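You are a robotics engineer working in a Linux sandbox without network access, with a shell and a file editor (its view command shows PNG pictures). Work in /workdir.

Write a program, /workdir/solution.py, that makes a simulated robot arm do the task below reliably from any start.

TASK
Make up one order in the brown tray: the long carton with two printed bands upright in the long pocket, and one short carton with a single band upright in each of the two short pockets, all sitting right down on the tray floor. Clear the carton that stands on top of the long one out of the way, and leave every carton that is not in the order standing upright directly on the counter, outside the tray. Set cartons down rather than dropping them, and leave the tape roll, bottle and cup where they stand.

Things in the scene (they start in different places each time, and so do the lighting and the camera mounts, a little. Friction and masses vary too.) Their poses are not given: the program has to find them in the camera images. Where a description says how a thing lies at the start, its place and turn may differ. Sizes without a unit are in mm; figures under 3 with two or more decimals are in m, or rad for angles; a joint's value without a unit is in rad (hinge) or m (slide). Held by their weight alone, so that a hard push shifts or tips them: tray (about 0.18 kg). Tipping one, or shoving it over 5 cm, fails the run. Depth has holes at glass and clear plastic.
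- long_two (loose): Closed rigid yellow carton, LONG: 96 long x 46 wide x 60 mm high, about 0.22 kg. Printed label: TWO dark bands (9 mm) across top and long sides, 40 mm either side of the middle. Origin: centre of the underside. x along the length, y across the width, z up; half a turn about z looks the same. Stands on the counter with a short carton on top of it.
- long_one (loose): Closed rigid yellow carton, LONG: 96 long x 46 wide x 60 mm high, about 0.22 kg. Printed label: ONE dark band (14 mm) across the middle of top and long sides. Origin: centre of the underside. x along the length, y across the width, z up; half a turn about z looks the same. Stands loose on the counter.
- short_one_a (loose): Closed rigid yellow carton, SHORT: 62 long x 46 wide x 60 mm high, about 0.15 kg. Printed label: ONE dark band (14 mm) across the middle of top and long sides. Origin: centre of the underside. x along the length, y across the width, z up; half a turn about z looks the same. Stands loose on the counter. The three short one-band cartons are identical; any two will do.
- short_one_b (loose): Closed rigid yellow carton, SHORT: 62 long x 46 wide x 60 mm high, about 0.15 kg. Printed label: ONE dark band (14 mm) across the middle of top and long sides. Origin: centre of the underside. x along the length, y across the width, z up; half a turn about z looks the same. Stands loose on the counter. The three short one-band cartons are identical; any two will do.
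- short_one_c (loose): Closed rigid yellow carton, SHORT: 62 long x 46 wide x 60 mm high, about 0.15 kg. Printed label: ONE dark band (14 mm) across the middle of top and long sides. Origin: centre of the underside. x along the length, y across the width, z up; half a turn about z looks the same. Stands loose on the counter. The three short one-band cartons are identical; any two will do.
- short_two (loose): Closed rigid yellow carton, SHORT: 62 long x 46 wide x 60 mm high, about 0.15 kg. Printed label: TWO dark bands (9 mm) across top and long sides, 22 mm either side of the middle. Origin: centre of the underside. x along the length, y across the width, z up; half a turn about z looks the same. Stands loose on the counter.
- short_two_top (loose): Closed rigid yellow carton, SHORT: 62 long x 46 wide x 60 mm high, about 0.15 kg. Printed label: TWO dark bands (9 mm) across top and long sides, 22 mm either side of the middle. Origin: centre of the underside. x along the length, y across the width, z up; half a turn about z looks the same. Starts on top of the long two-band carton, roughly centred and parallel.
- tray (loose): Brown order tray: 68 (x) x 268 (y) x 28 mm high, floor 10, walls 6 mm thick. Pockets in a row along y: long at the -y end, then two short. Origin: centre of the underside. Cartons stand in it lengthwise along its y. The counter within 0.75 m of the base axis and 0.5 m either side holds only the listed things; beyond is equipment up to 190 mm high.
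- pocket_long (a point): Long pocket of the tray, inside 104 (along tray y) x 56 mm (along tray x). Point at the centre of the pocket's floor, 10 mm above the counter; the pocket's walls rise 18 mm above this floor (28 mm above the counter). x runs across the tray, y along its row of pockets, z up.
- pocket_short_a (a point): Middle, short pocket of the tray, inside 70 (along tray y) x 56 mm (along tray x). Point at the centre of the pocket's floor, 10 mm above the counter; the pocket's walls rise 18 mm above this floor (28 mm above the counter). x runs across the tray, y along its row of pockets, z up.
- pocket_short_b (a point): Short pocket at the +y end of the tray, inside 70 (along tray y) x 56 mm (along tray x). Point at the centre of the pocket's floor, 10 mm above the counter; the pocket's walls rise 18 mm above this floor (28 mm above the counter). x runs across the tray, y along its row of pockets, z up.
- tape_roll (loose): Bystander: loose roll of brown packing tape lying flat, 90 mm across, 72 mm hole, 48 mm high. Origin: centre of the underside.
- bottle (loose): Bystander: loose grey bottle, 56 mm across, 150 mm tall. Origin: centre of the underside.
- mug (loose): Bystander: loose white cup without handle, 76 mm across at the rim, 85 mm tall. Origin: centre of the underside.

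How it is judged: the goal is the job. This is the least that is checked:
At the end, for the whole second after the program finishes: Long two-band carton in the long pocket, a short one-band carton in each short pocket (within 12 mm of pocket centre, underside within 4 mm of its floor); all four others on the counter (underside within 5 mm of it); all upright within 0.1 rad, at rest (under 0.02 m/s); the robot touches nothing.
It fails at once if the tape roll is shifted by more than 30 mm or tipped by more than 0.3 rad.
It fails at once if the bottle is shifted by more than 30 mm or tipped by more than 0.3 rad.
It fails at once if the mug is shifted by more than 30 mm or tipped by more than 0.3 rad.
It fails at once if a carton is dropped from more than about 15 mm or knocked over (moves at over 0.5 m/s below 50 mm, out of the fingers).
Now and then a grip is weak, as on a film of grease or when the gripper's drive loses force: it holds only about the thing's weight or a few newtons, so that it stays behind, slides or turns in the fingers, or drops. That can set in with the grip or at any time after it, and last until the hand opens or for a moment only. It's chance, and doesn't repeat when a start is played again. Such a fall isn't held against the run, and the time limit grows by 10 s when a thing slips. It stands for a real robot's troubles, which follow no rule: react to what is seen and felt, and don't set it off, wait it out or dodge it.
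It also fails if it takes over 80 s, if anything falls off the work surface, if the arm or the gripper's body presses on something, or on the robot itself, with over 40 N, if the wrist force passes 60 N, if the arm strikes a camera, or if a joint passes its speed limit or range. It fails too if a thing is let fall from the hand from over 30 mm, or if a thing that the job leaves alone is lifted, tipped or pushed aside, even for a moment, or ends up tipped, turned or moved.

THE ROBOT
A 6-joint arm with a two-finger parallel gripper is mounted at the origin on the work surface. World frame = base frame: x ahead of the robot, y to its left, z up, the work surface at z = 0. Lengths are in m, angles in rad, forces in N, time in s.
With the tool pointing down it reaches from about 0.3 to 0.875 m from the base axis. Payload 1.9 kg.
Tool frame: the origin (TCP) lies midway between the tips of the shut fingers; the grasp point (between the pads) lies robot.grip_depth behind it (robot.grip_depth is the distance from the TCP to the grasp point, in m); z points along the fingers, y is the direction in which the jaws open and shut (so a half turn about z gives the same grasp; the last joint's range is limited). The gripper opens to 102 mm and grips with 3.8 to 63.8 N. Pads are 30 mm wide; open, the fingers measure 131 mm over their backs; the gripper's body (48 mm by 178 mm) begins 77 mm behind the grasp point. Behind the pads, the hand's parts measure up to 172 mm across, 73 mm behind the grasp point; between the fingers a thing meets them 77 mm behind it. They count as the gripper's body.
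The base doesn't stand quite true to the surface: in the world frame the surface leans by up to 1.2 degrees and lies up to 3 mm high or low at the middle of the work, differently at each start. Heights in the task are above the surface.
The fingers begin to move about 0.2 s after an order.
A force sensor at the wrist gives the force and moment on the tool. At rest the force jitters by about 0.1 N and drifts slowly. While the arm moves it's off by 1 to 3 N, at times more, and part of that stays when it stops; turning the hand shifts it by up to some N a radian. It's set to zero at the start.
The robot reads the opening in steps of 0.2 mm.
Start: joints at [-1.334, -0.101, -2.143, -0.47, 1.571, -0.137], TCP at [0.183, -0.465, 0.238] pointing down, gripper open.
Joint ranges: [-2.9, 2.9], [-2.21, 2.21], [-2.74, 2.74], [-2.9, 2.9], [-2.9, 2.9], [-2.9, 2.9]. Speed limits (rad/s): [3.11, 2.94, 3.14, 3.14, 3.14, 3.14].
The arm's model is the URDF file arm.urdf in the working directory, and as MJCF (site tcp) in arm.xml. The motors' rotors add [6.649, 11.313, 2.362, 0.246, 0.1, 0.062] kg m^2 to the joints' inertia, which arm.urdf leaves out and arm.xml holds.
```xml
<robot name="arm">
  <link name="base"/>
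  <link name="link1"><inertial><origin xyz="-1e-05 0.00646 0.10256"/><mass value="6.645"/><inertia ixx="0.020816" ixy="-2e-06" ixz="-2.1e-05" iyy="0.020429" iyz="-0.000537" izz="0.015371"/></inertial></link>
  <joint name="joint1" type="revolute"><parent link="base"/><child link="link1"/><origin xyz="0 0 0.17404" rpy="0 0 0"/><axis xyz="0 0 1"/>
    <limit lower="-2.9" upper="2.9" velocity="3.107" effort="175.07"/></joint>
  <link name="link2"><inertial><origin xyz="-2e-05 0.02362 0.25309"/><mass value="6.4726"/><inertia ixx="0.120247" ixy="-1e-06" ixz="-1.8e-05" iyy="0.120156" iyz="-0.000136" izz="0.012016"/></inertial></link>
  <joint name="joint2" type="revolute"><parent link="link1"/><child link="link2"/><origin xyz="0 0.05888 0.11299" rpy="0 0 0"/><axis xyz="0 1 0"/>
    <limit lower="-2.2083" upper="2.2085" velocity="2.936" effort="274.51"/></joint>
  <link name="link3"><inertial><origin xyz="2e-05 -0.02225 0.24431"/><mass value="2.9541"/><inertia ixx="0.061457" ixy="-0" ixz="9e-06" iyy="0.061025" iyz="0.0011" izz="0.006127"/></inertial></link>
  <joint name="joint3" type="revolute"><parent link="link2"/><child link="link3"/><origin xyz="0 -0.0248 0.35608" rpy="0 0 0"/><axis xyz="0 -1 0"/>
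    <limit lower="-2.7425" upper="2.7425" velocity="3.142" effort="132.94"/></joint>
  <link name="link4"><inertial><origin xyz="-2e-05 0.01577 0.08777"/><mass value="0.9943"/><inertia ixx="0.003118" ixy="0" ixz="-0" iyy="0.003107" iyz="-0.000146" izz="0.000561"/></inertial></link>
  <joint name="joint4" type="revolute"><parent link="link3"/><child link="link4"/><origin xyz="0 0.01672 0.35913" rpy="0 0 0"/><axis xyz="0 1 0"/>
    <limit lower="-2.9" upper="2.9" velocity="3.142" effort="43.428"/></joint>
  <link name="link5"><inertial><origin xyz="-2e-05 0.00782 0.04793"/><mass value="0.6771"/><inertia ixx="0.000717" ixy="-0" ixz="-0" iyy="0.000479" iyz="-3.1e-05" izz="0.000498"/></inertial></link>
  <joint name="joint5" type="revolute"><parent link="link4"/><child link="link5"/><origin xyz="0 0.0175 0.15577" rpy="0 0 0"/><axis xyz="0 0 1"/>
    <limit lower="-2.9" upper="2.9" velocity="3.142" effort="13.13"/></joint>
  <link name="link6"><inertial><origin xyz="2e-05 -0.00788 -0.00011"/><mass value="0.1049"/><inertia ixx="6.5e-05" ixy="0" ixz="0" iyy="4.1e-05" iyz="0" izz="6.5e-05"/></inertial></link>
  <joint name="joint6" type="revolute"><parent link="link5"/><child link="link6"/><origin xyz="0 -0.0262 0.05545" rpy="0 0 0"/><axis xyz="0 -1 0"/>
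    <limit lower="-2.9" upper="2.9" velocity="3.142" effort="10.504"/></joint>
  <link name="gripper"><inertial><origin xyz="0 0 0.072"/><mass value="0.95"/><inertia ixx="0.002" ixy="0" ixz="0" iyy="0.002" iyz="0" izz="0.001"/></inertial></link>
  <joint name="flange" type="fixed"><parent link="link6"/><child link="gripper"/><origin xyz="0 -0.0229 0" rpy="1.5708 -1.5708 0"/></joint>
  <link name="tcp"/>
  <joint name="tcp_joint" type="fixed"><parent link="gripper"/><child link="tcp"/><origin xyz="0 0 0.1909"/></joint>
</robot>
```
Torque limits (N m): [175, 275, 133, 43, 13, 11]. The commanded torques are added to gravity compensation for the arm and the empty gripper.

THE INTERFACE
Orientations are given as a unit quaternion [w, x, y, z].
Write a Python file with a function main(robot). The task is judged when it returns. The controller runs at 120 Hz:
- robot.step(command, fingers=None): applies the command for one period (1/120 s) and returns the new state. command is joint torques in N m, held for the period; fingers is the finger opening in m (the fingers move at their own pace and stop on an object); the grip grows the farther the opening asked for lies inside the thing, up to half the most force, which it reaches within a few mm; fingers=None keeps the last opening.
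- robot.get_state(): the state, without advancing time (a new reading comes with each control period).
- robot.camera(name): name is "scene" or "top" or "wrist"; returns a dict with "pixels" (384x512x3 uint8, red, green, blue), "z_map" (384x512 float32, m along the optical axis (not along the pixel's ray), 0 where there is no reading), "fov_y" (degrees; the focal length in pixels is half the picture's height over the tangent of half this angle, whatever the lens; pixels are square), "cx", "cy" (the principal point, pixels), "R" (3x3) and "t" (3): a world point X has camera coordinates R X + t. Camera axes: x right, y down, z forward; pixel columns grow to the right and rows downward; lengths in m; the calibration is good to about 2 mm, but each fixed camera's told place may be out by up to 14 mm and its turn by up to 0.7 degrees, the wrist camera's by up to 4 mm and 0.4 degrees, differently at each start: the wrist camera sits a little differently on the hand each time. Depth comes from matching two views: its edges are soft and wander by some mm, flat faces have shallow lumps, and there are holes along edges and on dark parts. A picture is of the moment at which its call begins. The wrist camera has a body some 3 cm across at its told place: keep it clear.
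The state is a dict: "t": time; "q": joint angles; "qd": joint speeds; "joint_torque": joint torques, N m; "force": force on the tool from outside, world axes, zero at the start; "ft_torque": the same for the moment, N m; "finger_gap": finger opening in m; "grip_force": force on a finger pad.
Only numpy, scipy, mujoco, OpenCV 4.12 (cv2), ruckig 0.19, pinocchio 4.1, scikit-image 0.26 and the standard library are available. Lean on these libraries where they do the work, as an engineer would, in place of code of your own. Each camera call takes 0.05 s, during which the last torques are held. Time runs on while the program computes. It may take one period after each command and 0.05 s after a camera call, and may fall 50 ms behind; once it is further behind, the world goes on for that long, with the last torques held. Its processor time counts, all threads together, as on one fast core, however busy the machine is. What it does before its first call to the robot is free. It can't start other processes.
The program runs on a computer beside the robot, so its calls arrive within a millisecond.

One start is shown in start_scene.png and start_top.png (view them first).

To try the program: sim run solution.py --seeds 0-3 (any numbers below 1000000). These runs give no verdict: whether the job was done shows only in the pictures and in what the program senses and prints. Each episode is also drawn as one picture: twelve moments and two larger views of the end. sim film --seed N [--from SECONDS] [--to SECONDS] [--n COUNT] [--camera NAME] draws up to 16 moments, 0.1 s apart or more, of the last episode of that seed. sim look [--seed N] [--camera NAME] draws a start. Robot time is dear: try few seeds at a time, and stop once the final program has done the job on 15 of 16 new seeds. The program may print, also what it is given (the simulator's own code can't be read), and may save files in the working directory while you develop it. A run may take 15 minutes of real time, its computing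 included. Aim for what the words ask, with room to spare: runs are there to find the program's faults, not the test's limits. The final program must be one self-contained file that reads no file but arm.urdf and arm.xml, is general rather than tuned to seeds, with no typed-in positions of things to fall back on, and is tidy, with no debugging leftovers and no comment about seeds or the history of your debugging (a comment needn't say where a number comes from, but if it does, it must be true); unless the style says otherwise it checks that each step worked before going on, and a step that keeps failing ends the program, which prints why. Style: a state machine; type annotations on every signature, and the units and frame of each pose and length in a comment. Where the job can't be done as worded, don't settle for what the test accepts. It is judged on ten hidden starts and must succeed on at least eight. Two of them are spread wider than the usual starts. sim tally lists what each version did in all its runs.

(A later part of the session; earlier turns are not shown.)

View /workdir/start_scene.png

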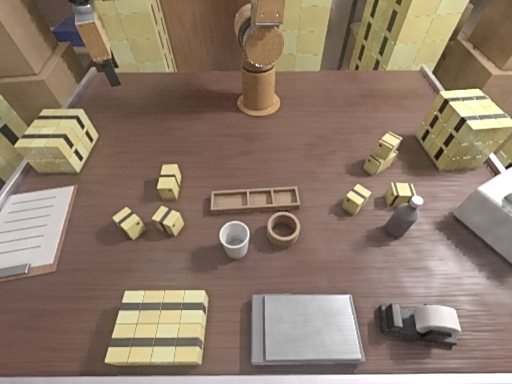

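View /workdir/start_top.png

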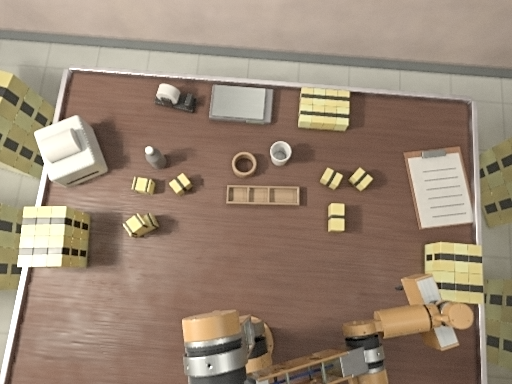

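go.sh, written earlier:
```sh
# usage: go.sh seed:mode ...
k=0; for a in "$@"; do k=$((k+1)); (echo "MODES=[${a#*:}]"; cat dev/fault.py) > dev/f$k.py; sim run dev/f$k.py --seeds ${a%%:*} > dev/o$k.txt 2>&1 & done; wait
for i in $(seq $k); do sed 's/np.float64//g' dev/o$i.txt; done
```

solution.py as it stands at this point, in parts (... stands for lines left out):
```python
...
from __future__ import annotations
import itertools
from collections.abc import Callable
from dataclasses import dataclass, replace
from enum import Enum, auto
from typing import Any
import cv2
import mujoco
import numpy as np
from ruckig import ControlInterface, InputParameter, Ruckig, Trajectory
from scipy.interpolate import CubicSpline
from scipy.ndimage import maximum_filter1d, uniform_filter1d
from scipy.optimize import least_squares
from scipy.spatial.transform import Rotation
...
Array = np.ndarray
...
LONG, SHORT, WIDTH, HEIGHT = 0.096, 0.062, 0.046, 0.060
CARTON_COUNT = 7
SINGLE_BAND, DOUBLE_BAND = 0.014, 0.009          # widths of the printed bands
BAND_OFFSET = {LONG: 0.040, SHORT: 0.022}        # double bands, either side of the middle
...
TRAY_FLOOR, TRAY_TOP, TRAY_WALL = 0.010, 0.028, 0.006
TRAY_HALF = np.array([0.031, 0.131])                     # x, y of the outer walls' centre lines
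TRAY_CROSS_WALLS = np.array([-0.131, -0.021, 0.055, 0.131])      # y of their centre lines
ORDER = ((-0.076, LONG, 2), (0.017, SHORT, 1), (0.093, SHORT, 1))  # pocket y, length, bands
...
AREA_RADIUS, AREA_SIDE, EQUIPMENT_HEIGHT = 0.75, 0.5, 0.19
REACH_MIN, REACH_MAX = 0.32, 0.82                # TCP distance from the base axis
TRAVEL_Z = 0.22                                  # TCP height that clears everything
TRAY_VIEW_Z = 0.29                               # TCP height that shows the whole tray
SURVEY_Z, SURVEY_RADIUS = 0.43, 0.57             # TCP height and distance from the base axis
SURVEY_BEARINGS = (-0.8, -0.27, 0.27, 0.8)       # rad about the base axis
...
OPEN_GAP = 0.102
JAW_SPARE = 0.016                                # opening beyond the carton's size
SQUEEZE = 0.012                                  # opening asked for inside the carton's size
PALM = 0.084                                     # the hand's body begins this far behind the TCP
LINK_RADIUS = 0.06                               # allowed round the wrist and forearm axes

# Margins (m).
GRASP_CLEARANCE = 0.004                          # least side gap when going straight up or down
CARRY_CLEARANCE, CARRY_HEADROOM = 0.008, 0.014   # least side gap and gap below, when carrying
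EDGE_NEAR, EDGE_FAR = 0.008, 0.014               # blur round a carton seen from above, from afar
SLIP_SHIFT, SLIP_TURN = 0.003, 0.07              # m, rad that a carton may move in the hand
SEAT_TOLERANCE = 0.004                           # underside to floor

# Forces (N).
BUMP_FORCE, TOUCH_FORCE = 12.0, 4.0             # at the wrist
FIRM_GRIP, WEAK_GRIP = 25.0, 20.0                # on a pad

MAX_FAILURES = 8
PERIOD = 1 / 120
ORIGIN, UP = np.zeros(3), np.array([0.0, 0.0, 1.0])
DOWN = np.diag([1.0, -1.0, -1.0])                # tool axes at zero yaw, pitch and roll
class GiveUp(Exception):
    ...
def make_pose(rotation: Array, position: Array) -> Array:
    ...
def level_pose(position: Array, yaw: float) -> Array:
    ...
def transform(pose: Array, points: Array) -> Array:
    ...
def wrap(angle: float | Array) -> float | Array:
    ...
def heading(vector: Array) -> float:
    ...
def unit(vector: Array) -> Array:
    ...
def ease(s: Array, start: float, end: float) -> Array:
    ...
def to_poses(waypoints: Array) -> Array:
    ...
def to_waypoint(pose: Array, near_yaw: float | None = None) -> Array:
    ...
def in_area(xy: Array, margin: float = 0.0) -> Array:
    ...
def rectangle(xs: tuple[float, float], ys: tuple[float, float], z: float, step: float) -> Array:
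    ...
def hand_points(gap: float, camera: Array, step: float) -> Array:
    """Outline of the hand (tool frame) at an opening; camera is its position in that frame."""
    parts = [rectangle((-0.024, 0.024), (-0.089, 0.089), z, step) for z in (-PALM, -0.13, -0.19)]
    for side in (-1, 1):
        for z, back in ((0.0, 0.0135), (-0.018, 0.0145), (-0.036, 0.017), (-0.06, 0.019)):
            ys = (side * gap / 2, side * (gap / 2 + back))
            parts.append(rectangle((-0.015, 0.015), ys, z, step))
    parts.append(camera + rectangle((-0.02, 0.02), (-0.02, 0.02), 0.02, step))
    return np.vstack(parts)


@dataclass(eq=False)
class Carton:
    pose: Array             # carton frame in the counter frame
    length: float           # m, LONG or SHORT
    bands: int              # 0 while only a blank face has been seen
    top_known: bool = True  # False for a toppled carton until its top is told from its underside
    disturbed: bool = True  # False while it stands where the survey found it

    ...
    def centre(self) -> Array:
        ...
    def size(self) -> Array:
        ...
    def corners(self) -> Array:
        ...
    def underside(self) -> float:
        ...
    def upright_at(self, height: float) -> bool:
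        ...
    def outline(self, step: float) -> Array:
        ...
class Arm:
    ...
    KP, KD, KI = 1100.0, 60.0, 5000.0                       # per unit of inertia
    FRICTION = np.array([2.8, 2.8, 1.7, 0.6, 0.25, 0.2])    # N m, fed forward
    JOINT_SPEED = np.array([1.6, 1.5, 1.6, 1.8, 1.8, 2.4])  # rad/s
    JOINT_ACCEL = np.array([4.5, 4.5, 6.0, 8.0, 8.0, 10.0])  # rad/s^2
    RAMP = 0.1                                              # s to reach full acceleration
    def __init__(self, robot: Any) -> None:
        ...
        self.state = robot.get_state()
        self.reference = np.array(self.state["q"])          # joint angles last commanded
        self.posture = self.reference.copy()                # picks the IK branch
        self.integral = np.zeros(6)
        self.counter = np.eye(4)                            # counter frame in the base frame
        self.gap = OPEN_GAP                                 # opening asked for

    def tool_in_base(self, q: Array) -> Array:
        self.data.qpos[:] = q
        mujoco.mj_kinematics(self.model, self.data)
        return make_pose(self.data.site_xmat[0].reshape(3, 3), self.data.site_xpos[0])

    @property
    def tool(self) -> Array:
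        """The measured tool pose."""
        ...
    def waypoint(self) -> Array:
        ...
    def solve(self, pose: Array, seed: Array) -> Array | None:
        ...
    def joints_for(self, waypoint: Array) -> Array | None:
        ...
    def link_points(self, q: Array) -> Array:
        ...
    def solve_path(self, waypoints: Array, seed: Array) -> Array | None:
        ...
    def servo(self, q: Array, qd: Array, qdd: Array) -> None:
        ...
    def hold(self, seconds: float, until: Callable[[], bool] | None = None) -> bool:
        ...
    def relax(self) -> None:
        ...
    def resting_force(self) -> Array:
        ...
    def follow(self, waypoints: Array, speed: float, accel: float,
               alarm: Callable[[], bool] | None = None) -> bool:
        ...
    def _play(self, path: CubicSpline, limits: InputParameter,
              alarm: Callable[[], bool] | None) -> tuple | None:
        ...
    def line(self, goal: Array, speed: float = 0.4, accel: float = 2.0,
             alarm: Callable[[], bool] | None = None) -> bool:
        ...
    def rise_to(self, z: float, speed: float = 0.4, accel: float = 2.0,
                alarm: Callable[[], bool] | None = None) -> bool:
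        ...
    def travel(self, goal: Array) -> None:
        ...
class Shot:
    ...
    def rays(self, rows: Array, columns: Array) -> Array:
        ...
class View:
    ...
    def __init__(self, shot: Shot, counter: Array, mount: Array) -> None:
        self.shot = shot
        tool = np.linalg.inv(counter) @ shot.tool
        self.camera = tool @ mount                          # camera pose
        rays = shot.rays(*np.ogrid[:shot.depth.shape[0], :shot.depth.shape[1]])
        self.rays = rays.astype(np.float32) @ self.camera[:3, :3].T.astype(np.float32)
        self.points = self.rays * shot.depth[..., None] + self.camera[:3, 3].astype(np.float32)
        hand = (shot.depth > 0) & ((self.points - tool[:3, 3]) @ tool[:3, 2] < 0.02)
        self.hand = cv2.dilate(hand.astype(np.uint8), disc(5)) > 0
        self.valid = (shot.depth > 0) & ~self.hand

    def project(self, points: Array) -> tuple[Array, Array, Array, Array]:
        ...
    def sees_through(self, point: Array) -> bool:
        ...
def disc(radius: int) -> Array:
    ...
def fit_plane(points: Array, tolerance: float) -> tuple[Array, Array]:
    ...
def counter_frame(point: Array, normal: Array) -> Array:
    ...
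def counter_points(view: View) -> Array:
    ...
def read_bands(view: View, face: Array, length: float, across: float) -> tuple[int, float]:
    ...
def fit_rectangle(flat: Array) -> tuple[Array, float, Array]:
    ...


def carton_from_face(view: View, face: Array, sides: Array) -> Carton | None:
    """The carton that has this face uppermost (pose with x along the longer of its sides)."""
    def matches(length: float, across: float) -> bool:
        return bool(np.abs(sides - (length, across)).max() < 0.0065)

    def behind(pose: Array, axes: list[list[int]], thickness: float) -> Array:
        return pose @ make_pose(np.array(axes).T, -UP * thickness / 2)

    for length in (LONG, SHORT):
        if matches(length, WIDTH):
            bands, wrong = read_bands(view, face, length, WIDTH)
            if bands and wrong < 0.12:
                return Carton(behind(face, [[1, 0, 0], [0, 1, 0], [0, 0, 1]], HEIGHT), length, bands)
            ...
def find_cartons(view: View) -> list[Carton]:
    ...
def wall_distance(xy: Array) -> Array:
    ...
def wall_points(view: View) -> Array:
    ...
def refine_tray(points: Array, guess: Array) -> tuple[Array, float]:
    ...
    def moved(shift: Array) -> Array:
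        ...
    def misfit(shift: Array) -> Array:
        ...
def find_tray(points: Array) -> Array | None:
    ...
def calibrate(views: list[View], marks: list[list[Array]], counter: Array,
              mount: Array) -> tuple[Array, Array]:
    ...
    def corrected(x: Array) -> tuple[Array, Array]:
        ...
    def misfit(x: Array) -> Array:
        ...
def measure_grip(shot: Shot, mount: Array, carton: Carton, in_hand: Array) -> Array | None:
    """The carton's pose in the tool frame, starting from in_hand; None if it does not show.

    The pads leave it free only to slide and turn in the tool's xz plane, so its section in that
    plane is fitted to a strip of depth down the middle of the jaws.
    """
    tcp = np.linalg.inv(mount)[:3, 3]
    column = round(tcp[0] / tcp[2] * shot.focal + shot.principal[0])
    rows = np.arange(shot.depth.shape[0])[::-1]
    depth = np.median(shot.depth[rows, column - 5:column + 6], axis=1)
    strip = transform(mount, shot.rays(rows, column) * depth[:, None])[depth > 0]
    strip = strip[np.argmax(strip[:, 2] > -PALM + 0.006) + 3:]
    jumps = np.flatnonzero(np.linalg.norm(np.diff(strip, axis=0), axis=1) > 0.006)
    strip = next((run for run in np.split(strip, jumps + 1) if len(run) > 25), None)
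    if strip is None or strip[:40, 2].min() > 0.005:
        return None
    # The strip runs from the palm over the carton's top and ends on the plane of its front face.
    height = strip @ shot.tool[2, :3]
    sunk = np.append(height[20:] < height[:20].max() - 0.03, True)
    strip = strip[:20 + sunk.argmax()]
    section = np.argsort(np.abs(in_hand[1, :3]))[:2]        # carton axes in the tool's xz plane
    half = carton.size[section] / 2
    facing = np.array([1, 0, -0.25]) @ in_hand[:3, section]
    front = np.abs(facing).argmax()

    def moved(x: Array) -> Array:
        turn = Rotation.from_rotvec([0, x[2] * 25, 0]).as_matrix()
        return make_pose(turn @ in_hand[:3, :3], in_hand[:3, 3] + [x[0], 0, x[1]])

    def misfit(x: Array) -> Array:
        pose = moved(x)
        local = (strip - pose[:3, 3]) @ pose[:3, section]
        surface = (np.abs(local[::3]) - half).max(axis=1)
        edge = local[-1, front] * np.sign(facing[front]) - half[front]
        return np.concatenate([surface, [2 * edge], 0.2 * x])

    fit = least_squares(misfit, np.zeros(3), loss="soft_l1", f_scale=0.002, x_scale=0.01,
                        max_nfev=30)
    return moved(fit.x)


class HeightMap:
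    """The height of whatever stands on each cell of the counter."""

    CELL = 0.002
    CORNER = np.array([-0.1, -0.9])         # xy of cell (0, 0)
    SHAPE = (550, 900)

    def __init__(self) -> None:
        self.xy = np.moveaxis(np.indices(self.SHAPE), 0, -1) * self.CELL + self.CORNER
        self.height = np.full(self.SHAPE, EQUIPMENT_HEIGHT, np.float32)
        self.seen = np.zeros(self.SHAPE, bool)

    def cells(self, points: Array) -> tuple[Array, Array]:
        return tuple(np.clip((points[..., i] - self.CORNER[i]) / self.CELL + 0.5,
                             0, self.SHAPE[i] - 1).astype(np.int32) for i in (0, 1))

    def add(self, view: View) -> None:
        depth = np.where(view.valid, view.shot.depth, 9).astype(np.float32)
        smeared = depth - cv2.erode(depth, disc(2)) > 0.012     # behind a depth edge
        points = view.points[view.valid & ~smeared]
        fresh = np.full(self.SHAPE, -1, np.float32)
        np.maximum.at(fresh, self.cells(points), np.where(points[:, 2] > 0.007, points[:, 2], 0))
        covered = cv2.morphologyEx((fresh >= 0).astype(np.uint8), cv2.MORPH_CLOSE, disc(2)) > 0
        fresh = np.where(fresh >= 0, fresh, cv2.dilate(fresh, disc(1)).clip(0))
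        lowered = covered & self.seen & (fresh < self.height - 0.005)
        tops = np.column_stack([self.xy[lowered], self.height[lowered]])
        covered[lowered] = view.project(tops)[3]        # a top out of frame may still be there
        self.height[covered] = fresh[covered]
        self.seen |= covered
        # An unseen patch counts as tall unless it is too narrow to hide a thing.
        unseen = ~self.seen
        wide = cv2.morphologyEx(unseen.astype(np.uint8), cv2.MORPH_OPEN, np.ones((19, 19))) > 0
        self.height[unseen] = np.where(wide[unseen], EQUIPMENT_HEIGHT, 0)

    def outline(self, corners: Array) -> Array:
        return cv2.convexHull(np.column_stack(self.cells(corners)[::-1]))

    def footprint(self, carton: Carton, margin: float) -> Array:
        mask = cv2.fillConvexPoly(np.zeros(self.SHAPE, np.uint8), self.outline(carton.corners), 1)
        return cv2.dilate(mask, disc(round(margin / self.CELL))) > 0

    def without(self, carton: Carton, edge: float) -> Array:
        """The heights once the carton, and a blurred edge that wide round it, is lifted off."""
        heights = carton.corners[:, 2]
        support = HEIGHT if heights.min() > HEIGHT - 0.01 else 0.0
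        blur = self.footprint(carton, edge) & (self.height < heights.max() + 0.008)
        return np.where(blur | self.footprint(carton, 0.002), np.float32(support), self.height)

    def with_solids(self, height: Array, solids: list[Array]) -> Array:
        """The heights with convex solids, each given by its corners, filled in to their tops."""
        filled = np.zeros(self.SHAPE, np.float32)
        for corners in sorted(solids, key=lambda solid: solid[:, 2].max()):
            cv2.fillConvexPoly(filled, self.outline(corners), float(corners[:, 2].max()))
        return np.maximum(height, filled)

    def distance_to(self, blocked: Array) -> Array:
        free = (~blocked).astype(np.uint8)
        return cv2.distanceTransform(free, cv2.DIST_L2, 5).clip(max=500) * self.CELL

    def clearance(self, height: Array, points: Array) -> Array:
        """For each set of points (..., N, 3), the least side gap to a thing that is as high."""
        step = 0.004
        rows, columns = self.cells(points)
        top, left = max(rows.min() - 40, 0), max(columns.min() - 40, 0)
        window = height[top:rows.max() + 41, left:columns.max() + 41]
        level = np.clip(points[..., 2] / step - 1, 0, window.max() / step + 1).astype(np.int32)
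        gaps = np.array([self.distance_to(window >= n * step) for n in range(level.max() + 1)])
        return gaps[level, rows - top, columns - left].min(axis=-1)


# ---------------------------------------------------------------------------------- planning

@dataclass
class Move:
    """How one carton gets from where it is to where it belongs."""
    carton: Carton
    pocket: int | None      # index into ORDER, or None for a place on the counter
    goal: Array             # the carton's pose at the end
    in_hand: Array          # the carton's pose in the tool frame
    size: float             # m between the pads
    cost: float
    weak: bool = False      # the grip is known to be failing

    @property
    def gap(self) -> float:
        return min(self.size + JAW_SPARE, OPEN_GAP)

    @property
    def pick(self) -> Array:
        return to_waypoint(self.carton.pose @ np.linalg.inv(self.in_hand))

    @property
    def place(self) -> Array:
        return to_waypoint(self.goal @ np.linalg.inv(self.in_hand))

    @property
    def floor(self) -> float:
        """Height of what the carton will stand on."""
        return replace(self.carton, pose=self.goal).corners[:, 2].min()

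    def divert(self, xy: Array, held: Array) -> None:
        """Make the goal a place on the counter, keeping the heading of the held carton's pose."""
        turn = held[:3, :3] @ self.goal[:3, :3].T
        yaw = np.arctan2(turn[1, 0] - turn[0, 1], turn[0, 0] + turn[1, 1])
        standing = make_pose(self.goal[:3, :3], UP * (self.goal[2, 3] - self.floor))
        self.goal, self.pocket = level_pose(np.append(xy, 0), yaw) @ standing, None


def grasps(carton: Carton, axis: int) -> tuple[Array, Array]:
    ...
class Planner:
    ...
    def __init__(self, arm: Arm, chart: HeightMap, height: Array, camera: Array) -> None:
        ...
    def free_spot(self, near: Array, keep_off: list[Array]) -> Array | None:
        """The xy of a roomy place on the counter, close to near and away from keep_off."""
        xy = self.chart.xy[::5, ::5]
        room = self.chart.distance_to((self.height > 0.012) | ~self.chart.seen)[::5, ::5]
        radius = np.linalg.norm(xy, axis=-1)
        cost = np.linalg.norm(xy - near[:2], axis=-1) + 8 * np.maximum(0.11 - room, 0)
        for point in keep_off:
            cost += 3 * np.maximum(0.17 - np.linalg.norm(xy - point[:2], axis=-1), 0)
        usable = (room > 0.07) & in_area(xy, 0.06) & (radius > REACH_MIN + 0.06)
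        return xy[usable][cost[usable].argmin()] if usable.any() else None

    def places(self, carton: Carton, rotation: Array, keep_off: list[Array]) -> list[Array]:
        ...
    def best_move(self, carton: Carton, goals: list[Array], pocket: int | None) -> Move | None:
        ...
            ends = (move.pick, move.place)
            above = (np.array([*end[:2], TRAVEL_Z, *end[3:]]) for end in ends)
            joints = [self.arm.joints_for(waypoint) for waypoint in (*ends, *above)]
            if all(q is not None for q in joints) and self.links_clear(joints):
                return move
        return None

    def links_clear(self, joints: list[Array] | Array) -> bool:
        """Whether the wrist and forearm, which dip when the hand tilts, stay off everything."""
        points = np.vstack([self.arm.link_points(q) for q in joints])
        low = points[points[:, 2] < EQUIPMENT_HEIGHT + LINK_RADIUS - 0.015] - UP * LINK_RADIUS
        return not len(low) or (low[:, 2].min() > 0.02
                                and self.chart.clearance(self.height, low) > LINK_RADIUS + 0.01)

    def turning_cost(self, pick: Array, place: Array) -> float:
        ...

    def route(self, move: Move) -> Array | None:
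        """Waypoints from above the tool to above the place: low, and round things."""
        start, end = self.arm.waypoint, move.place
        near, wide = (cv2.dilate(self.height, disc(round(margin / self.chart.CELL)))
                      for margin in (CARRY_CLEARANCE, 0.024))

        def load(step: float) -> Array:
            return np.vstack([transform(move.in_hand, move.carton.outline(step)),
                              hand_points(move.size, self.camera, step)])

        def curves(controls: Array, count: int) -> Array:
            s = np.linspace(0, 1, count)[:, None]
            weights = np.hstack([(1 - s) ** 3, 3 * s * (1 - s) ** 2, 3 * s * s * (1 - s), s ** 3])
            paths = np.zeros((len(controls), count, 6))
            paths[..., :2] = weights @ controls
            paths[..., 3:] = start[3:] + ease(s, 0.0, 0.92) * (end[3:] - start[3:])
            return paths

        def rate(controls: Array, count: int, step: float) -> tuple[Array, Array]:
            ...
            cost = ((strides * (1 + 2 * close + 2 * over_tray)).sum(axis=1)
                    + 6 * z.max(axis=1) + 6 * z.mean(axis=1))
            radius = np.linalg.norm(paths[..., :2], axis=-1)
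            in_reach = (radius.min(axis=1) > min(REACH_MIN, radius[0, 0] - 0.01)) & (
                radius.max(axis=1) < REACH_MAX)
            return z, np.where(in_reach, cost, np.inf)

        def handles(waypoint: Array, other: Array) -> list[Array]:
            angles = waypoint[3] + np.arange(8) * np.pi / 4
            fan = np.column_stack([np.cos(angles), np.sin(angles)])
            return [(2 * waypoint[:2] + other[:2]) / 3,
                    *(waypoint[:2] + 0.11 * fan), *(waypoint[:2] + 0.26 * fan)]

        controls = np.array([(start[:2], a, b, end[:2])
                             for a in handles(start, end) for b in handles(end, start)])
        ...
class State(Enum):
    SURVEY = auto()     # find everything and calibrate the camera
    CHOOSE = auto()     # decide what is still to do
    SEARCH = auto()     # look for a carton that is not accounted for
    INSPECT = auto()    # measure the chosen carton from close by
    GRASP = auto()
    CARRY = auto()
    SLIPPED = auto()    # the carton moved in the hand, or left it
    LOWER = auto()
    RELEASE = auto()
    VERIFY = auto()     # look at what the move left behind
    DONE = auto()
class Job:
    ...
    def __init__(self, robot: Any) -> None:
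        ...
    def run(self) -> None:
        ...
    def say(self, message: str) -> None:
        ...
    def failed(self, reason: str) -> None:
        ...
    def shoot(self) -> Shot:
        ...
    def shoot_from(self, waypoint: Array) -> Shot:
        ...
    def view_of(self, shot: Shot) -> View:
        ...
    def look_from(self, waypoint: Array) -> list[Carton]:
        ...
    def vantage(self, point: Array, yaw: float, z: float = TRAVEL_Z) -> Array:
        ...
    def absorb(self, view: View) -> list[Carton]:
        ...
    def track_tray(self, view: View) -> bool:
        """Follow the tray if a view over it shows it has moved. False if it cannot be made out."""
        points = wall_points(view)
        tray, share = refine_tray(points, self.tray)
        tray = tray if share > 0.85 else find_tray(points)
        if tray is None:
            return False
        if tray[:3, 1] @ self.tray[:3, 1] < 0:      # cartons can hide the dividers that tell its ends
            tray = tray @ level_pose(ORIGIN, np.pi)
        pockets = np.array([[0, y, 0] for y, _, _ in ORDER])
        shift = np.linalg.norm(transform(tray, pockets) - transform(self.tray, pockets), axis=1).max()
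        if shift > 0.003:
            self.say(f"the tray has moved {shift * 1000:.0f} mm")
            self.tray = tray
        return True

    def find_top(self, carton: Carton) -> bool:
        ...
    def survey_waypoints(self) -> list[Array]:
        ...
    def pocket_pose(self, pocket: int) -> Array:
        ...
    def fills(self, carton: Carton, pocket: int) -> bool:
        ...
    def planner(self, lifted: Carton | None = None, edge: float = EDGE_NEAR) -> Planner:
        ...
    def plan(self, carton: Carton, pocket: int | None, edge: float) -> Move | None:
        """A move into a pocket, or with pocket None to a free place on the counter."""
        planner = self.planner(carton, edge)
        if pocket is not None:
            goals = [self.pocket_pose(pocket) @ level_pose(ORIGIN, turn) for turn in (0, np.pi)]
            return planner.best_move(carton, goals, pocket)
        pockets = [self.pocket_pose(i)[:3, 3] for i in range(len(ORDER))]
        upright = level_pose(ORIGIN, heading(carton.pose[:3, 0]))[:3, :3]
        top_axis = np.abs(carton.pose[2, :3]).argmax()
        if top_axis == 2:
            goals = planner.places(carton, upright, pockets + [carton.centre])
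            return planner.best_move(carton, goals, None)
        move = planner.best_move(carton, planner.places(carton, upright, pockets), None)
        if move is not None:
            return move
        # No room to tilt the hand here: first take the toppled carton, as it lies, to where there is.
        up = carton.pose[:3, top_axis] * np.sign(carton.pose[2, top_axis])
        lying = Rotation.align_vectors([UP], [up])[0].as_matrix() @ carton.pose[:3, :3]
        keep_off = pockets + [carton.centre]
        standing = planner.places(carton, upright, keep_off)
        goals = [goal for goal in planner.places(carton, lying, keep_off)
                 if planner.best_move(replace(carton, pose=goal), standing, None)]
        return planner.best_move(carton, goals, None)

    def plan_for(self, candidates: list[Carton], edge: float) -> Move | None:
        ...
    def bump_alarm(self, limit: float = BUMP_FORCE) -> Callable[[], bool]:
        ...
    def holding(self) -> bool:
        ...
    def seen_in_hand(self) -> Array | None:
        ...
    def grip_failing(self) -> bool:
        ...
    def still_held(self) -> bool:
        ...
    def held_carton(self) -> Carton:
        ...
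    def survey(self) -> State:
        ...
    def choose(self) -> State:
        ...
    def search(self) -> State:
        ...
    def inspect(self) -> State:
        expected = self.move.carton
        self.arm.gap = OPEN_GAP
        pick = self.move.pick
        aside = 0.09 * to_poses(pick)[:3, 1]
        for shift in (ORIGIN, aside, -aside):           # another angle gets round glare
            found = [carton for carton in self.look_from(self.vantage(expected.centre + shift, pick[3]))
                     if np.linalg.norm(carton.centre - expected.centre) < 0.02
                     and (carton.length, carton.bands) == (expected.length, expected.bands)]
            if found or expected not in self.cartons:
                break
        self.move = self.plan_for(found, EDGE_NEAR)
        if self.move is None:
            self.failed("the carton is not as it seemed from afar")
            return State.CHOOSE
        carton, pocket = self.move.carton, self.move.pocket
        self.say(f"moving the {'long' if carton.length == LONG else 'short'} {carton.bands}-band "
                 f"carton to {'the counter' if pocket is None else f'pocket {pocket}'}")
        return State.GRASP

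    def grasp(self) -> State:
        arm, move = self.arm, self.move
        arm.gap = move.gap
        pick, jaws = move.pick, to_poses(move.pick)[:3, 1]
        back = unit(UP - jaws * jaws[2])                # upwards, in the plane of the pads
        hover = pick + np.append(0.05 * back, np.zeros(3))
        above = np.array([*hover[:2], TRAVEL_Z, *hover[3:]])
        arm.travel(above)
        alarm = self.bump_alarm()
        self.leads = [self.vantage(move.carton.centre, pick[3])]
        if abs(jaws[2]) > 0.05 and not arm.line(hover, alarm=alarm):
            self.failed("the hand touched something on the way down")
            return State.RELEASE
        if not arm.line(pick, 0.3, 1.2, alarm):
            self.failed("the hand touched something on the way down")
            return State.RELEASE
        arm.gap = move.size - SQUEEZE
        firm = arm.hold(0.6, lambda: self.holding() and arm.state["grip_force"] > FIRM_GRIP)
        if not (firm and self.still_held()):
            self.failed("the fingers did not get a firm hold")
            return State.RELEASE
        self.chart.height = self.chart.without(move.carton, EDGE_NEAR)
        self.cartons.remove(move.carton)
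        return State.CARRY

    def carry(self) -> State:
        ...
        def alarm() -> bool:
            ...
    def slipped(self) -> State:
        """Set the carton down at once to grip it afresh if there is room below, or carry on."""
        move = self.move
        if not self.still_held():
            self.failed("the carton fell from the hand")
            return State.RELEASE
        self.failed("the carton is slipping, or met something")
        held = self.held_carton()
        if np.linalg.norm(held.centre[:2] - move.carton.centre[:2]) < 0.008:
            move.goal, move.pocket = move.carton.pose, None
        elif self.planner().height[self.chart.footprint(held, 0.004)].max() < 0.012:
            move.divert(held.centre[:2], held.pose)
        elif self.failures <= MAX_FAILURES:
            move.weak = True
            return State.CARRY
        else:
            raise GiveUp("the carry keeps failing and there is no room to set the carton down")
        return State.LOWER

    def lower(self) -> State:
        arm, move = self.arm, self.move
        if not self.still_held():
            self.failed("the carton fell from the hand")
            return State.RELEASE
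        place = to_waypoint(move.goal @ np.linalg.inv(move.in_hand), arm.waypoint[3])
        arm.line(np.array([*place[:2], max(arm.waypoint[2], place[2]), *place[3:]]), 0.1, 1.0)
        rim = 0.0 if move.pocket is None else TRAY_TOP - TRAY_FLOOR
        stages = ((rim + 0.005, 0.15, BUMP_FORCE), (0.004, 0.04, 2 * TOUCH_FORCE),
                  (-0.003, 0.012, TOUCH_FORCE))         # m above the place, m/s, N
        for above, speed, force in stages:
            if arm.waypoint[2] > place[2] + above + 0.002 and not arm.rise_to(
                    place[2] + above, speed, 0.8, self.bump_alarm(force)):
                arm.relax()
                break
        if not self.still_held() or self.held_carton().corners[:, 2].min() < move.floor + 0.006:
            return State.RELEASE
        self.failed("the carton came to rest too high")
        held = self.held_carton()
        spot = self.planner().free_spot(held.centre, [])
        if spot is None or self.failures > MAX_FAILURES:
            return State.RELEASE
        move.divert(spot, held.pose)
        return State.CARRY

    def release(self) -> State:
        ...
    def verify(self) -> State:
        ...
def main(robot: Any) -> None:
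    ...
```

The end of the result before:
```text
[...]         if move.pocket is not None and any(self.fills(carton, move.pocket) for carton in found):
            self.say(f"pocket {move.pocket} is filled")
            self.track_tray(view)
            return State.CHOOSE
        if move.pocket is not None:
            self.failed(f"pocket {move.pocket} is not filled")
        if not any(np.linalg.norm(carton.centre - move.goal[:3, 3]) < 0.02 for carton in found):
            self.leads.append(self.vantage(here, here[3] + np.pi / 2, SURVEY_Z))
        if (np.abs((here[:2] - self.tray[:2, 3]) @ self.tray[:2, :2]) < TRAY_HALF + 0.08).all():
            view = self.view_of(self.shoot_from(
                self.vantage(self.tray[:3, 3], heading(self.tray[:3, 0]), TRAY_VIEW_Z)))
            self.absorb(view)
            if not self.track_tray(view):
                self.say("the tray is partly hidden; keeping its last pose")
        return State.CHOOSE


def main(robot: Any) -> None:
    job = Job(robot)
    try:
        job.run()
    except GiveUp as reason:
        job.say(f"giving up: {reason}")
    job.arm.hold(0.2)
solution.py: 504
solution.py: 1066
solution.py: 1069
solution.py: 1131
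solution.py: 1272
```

```bash
cd /workdir; python - <<'E'
exec(open('dev/ed.py').read())
rep('''    def divert(self, xy: Array, held: Array) -> None:
        """Make the goal a place on the counter, keeping the heading of the held carton's pose."""''','''    def diverted(self, xy: Array, held: Array) -> Move:
        """The move ending at xy on the counter instead, at the heading of the held pose."""''')
rep("        self.goal, self.pocket = level_pose(np.append(xy, 0), yaw) @ standing, None","        return replace(self, goal=level_pose(np.append(xy, 0), yaw) @ standing, pocket=None)")
rep('''    def links_clear(''','''    def can_set_down(self, move: Move) -> bool:
        """Whether the goal is bare counter with room for the hand to come down and open."""
        below = self.chart.footprint(replace(move.carton, pose=move.goal), GRASP_CLEARANCE)
        hand = transform(to_poses(move.place), hand_points(move.gap, self.camera, 0.009))
        return bool(self.height[below].max() < BARE
                    and self.chart.clearance(self.height, hand) >= GRASP_CLEARANCE)

    def links_clear(''')
rep("(self.height > 0.012)","(self.height > BARE)")
rep("SEAT_TOLERANCE = 0.004 ","BARE = 0.012                                     # mapped heights below this are the counter\nSEAT_TOLERANCE = 0.004 ")
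rep('''        held = self.held_carton()
        if np.linalg.norm(held.centre[:2] - move''','''        held = self.held_carton()
        here = move.diverted(held.centre[:2], held.pose)
        if np.linalg.norm(held.centre[:2] - move''')
rep('''        elif self.planner().height[self.chart.footprint(held, 0.004)].max() < 0.012:
            move.divert(held.centre[:2], held.pose)
''','''        elif np.allclose(held.pose[2, :3], here.goal[2, :3], atol=0.5) and (
                self.planner().can_set_down(here)):
            self.move = here
''')
rep('''        held = self.held_carton()
        spot = self.planner().free_spot(held.centre, [])
        if spot is None or self.failures > MAX_FAILURES:
            return State.RELEASE
        move.divert(spot, held.pose)
        return State.CARRY
''','''        held, planner = self.held_carton(), self.planner()
        spot = planner.free_spot(held.centre, [])
        if spot is not None and self.failures <= MAX_FAILURES:
            aside = move.diverted(spot, held.pose)
            if planner.can_set_down(aside):
                self.move = aside
                return State.CARRY
        return State.RELEASE
''')
rep('''        hover = pick + np.append(0.05 * back, np.zeros(3))
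        above = np.array([*hover[:2], TRAVEL_Z, *hover[3:]])
        arm.travel(above)
''','''        hover = np.array([*(pick[:3] + 0.05 * back), *pick[3:]])
        arm.travel(np.array([*hover[:2], TRAVEL_Z, *hover[3:]]))
''')
between('''        if abs(jaws[2]) > 0.05 and not''','''        arm.gap = move.size - SQUEEZE''','''        stops = (hover, pick) if abs(jaws[2]) > 0.05 else (pick,)   # slant in on a leaning carton
        if not all(arm.line(stop, 0.3, 1.2, alarm) for stop in stops):
            arm.relax()
            self.failed("the hand touched something on the way down")
            return State.RELEASE
''')
rep('''            found = [carton for carton in self.look_from(self.vantage(expected.centre + shift, pick[3]))
                     if np''','''            seen = self.look_from(self.vantage(expected.centre + shift, pick[3]))
            found = [carton for carton in seen
                     if np''')
rep("        # No room to tilt the hand here: first take the toppled carton, as it lies, to where there is.","        # No room to tilt the hand here: first take the toppled carton, as it lies, elsewhere.")
rep('''        if tray[:3, 1] @ self.tray[:3, 1] < 0:      # cartons can hide the dividers that tell its ends''','''        if tray[:3, 1] @ self.tray[:3, 1] < 0:      # cartons can hide which end is which''')
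rep('''        shift = np.linalg.norm(transform(tray, pockets) - transform(self.tray, pockets), axis=1).max()''','''        before, after = transform(np.array([self.tray, tray]), pockets)
        shift = np.linalg.norm(after - before, axis=1).max()''')
rep('''                return Carton(behind(face, [[1, 0, 0], [0, 1, 0], [0, 0, 1]], HEIGHT), length, bands)''','''                pose = behind(face, [[1, 0, 0], [0, 1, 0], [0, 0, 1]], HEIGHT)
                return Carton(pose, length, bands)''')
rep('''        def load(step: float) -> Array:
''','''        def load(step: float) -> Array:
            """Points on the carton and the hand (tool frame), at most step apart."""
''')
rep('''        def curves(controls: Array, count: int) -> Array:
''','''        def curves(controls: Array, count: int) -> Array:
            """Waypoints, without heights, along Bezier curves with these xy control points."""
''')
rep('''        def handles(waypoint: Array, other: Array) -> list[Array]:
''','''        def handles(waypoint: Array, other: Array) -> list[Array]:
            """Control points (xy) to try next to one end of the route."""
''')
rep('''    def behind(pose: Array, axes: list[list[int]], thickness: float) -> Array:
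''','''    def behind(pose: Array, axes: list[list[int]], thickness: float) -> Array:
        """The carton's pose behind a face, given the carton's axes in the face's frame."""
''')
rep('''    def tool_in_base(self, q: Array) -> Array:
''','''    def tool_in_base(self, q: Array) -> Array:
        """The tool pose in the base frame at joint angles q."""
''')
rep('''        self.rays = rays.astype''','''        # Per pixel, in the counter frame: the ray of unit depth and the point measured on it.
        self.rays = rays.astype''')
rep('''        self.xy = np.moveaxis''','''        # Per cell: its middle, the height on it, and whether the camera has seen it.
        self.xy = np.moveaxis''')
rep('''    def add(self, view: View) -> None:
''','''    def add(self, view: View) -> None:
        """Replace the heights of the cells that the view shows."""
''')
rep('''    def distance_to(self, blocked: Array) -> Array:
''','''    def distance_to(self, blocked: Array) -> Array:
        """Per cell, the distance (m) to the nearest blocked cell."""
''')
rep('''    def pick(self) -> Array:
''','''    def pick(self) -> Array:
        """The waypoint at which the carton is gripped."""
''')
rep('''    def place(self) -> Array:
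''','''    def place(self) -> Array:
        """The waypoint at which the carton is let go."""
''')
rep('''    def gap(self) -> float:
''','''    def gap(self) -> float:
        """The opening (m) before the grip and after it."""
''')
rep('''    CELL = 0.002
''','''    CELL = 0.002                            # m
''')
rep('''stands where the survey found it
''','''stands where the survey found it
''')
open('solution.py','w').write(s)
E
awk 'length>100{print FILENAME": "FNR}' solution.py; wc -l solution.py; rm dev/rec_*;  bash dev/go.sh "11:('drop',3,0.25)" "21:('drop',1,0.08)" "15:('drop',9,0.08)" "19:('drop',2,0.09)"
```

```text
1430 solution.py
seed 11: ran (45.28 s, 3.19 s of it while the program computed)
  peaks (forces smoothed over 0.04 s; joint_speed as a share of its limit): {'wrist_N': 4.16, 'joint_speed': 0.76}
  printed:
    MODE ('drop', 3, 0.25)
      7.4 s  found the tray and 6 cartons
      mount [  71.    14.7 -170.2] told [  67.9   15.4 -170.2] tray [421.  -88.6] -0.234 [(96, 1, (0.1)), (62, 2, (59.8)), (62, 1, (0.0)), (62, 1, (0.0)), (62, 2, (0.1)), (62, 1, (-0.1))]
      8.4 s  moving the short 2-band carton to the counter
             grasp cost 0.1 size 46 pitch 0 in hand [-0.5  0.   0.3]
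             route z [107. 104.  81.  73.  72.] len 0.30
             lowered: gap to floor -0.5 F [-0.6  0.4  2.7]
     18.0 s  moving the long 2-band carton to pocket 0
             grasp cost 0.1 size 46 pitch 0 in hand [-0.  -0.   0.4]
             route z [73. 73. 73. 74. 74.] len 0.22
             lowered: gap to floor -0.9 F [-0.3  0.4  0.3]
     25.6 s  pocket 0 is filled
             seat mm [-0.6 -0.6 -0.4] yaw deg -0.1 tray [421.  -88.6]
     27.1 s  moving the short 1-band carton to pocket 1
             grasp cost 0.2 size 46 pitch -0 in hand [-0.7  0.   0.3]
             route z [162. 162. 163. 164. 164.] len 0.52
    INJECT 31.4417
     31.9 s  the carton fell from the hand
     33.3 s  pocket 1 is not filled
             seat mm [-93.1  -0.2  -0.3] yaw deg 0.2 tray [421.  -88.6]
     36.0 s  no clear grasp on the carton at [ 0.3 -0.1  0. ]; looking again
     41.1 s  moving the short 0-band carton to the counter
             grasp cost 2.3 size 46 pitch -24 in hand [-2.5  0.   7.1]
     43.7 s  giving up: there is no clear route for the carton
    rec 417d
seed 11 drawn, picture: /workdir/pics/film_25_11.png
1 run
seed 21: ran (42.74 s, 0.9 s of it while the program computed)
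  peaks (forces smoothed over 0.04 s; joint_speed as a share of its limit): {'wrist_N': 4.07, 'joint_speed': 0.76}
  printed:
    MODE ('drop', 1, 0.08)
      7.0 s  found the tray and 6 cartons
      mount [  66.8   16.  -170.2] told [  67.9   15.3 -170.2] tray [519.8  75.4] -0.203 [(62, 1, (-0.1)), (62, 2, (59.6)), (62, 1, (-0.4)), (62, 2, (-0.3)), (62, 1, (-0.3)), (96, 1, (-0.5))]
      8.2 s  moving the short 2-band carton to the counter
             grasp cost 0.1 size 46 pitch 0 in hand [-0.7  0.   0.5]
             route z [106.  96.  73.  73.  73.] len 0.25
    INJECT 11.9083
     12.4 s  the carton fell from the hand
     16.2 s  moving the long 2-band carton to pocket 0
             grasp cost 0.1 size 46 pitch 0 in hand [-0.2 -0.   0.5]
             route z [73. 73. 73. 75. 75.] len 0.34
             lowered: gap to floor -1.2 F [-0.1 -0.3 -0.5]
     23.8 s  pocket 0 is filled
             seat mm [ 0.8 -0.9 -0.6] yaw deg -0.1 tray [519.8  75.4]
     24.9 s  moving the short 1-band carton to pocket 1
             grasp cost 0.1 size 46 pitch -1 in hand [-1.1  0.   0.5]
             route z [73. 73. 74. 74. 74.] len 0.25
             lowered: gap to floor -1.1 F [-0.4 -0.4 -0.9]
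     32.3 s  pocket 1 is filled
             seat mm [ 0.8 -0.6 -0.6] yaw deg -1.1 tray [519.8  75.4]
     33.6 s  moving the short 1-band carton to pocket 2
             grasp cost 0.3 size 46 pitch -0 in hand [-0.8  0.   0.5]
             route z [73. 74. 74. 74. 74.] len 0.10
             lowered: gap to floor -1.0 F [-0.8 -0.3 -0.1]
     41.2 s  pocket 2 is filled
             seat mm [ 0.9 -0.5 -0.5] yaw deg -0.6 tray [519.8  75.4]
     41.2 s  the order is made up
    rec 03bb
seed 21 drawn, picture: /workdir/pics/film_26_21.png
1 run
seed 15: ran (44.28 s, 0.93 s of it while the program computed)
  peaks (forces smoothed over 0.04 s; joint_speed as a share of its limit): {'wrist_N': 3.75, 'joint_speed': 0.77}
  printed:
    MODE ('drop', 9, 0.08)
      7.2 s  found the tray and 6 cartons
      mount [  66.5   18.6 -170.2] told [  67.9   15.4 -170.2] tray [427.2 -27.2] -0.227 [(62, 2, (0.2)), (62, 1, (-0.1)), (96, 1, (-0.1)), (62, 1, (0.2)), (62, 2, (59.8)), (62, 1, (-0.0))]
      8.4 s  moving the short 2-band carton to the counter
             grasp cost 0.1 size 46 pitch 0 in hand [-0.5  0.   0.1]
             route z [105.  94.  72.  72.  72.] len 0.40
             lowered: gap to floor 0.4 F [ 0.2 -0.1  1.8]
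     18.0 s  moving the long 2-band carton to pocket 0
             grasp cost 0.3 size 46 pitch 0 in hand [-0.4 -0.  -0.1]
             route z [72. 72. 74. 74. 74.] len 0.29
             lowered: gap to floor 0.4 F [0.6 0.2 0.7]
     25.4 s  pocket 0 is filled
             seat mm [-0.6 -0.2  0.2] yaw deg -0.5 tray [427.2 -27.2]
     26.6 s  moving the short 1-band carton to pocket 1
             grasp cost 0.0 size 46 pitch -0 in hand [-0.8  0.  -0.3]
             route z [72. 72. 74. 74. 74.] len 0.19
             lowered: gap to floor 0.3 F [ 0.2 -0.1  0. ]
     34.2 s  pocket 1 is filled
             seat mm [0.1 0.1 0.2] yaw deg -1.8 tray [427.2 -27.2]
     35.3 s  moving the short 1-band carton to pocket 2
             grasp cost 0.1 size 46 pitch -0 in hand [-0.7 -0.  -0.2]
             route z [72. 72. 73. 74. 75.] len 0.22
             lowered: gap to floor 0.4 F [ 0.5 -0.3 -0.3]
     42.7 s  pocket 2 is filled
             seat mm [-0.2 -0.2  0.2] yaw deg -0.5 tray [427.2 -27.2]
     42.7 s  the order is made up
    rec ea56
seed 15 drawn, picture: /workdir/pics/film_27_15.png
1 run
seed 19: stopped at 80.00 s: out of time (80.0 s, 3.23 s of it while the program computed)
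  peaks (forces smoothed over 0.04 s; joint_speed as a share of its limit): {'wrist_N': 8.67, 'joint_speed': 0.76}
  printed:
    MODE ('drop', 2, 0.09)
      7.0 s  found the tray and 6 cartons
      mount [  69.6   16.5 -170.2] told [  67.9   15.4 -170.2] tray [483.9 107.8] -0.217 [(62, 1, (-0.3)), (62, 1, (0.3)), (96, 1, (0.1)), (62, 2, (-0.3)), (62, 2, (59.7)), (62, 1, (-0.2))]
      8.6 s  moving the short 2-band carton to the counter
             grasp cost 0.1 size 46 pitch 0 in hand [ 0.5 -0.   0.3]
             route z [105. 105.  83.  72.  72.] len 0.17
             lowered: gap to floor -1.0 F [-0.4  0.1 -0.8]
     16.4 s  moving the long 2-band carton to pocket 0
             grasp cost 4.0 size 46 pitch 0 in hand [14.4  0.   0.4]
             route z [74. 74. 74. 74. 74.] len 0.14
    INJECT 19.2917
     19.7 s  the carton fell from the hand
     21.4 s  pocket 0 is not filled
     22.3 s  the tray has moved 15 mm
             seat mm [ -78.6 -112.3  -17.4] yaw deg -44.2 tray [478.2 111.3]
     25.2 s  moving the long 2-band carton to the counter
             grasp cost 1.6 size 60 pitch 0 in hand [-0.3  0.   0.4]
             route z [67. 67. 67. 66. 65.] len 0.32
             lowered: gap to floor -1.0 F [-0.2 -0.2 -2. ]
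     38.1 s  moving the long 2-band carton to the counter
             grasp cost 4.4 size 96 pitch 45 in hand [ 4.7 -0.   4.8]
             route z [77. 83. 84. 82. 74.] len 0.10
     40.8 s  the carton is slipping, or met something
             lowered: gap to floor 0.4 F [-0.7 -0.9  8.9]
     46.3 s  moving the long 2-band carton to the counter
             grasp cost 4.4 size 96 pitch 45 in hand [4.5 0.  5.1]
             route z [77. 84. 85. 82. 75.] len 0.10
             lowered: gap to floor -2.4 F [ 0.3 -0.1 -1. ]
     57.5 s  moving the long 2-band carton to pocket 0
             grasp cost 0.3 size 46 pitch -0 in hand [-0.5  0.   0.5]
             route z [163. 163. 164. 164. 164.] len 0.30
             lowered: gap to floor -0.9 F [ 0.1 -0.7 -1.6]
     66.6 s  pocket 0 is filled
             seat mm [ 0.7 -0.1 -0.6] yaw deg 0.5 tray [478.2 111.3]
     67.9 s  moving the short 1-band carton to pocket 1
             grasp cost 0.0 size 46 pitch 0 in hand [-0.4 -0.   0.4]
             route z [72. 72. 73. 75. 75.] len 0.29
             lowered: gap to floor -0.8 F [-0.1 -0.4  1.3]
     75.4 s  pocket 1 is filled
             seat mm [ 1.1 -0.  -0.5] yaw deg 1.0 tray [478.2 111.3]
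     76.6 s  moving the short 1-band carton to pocket 2
             grasp cost 0.2 size 46 pitch -0 in hand [-0.4 -0.   0.4]
             route z [72. 72. 74. 75. 75.] len 0.22
seed 19 drawn, picture: /workdir/pics/film_28_19.png
1 run
```

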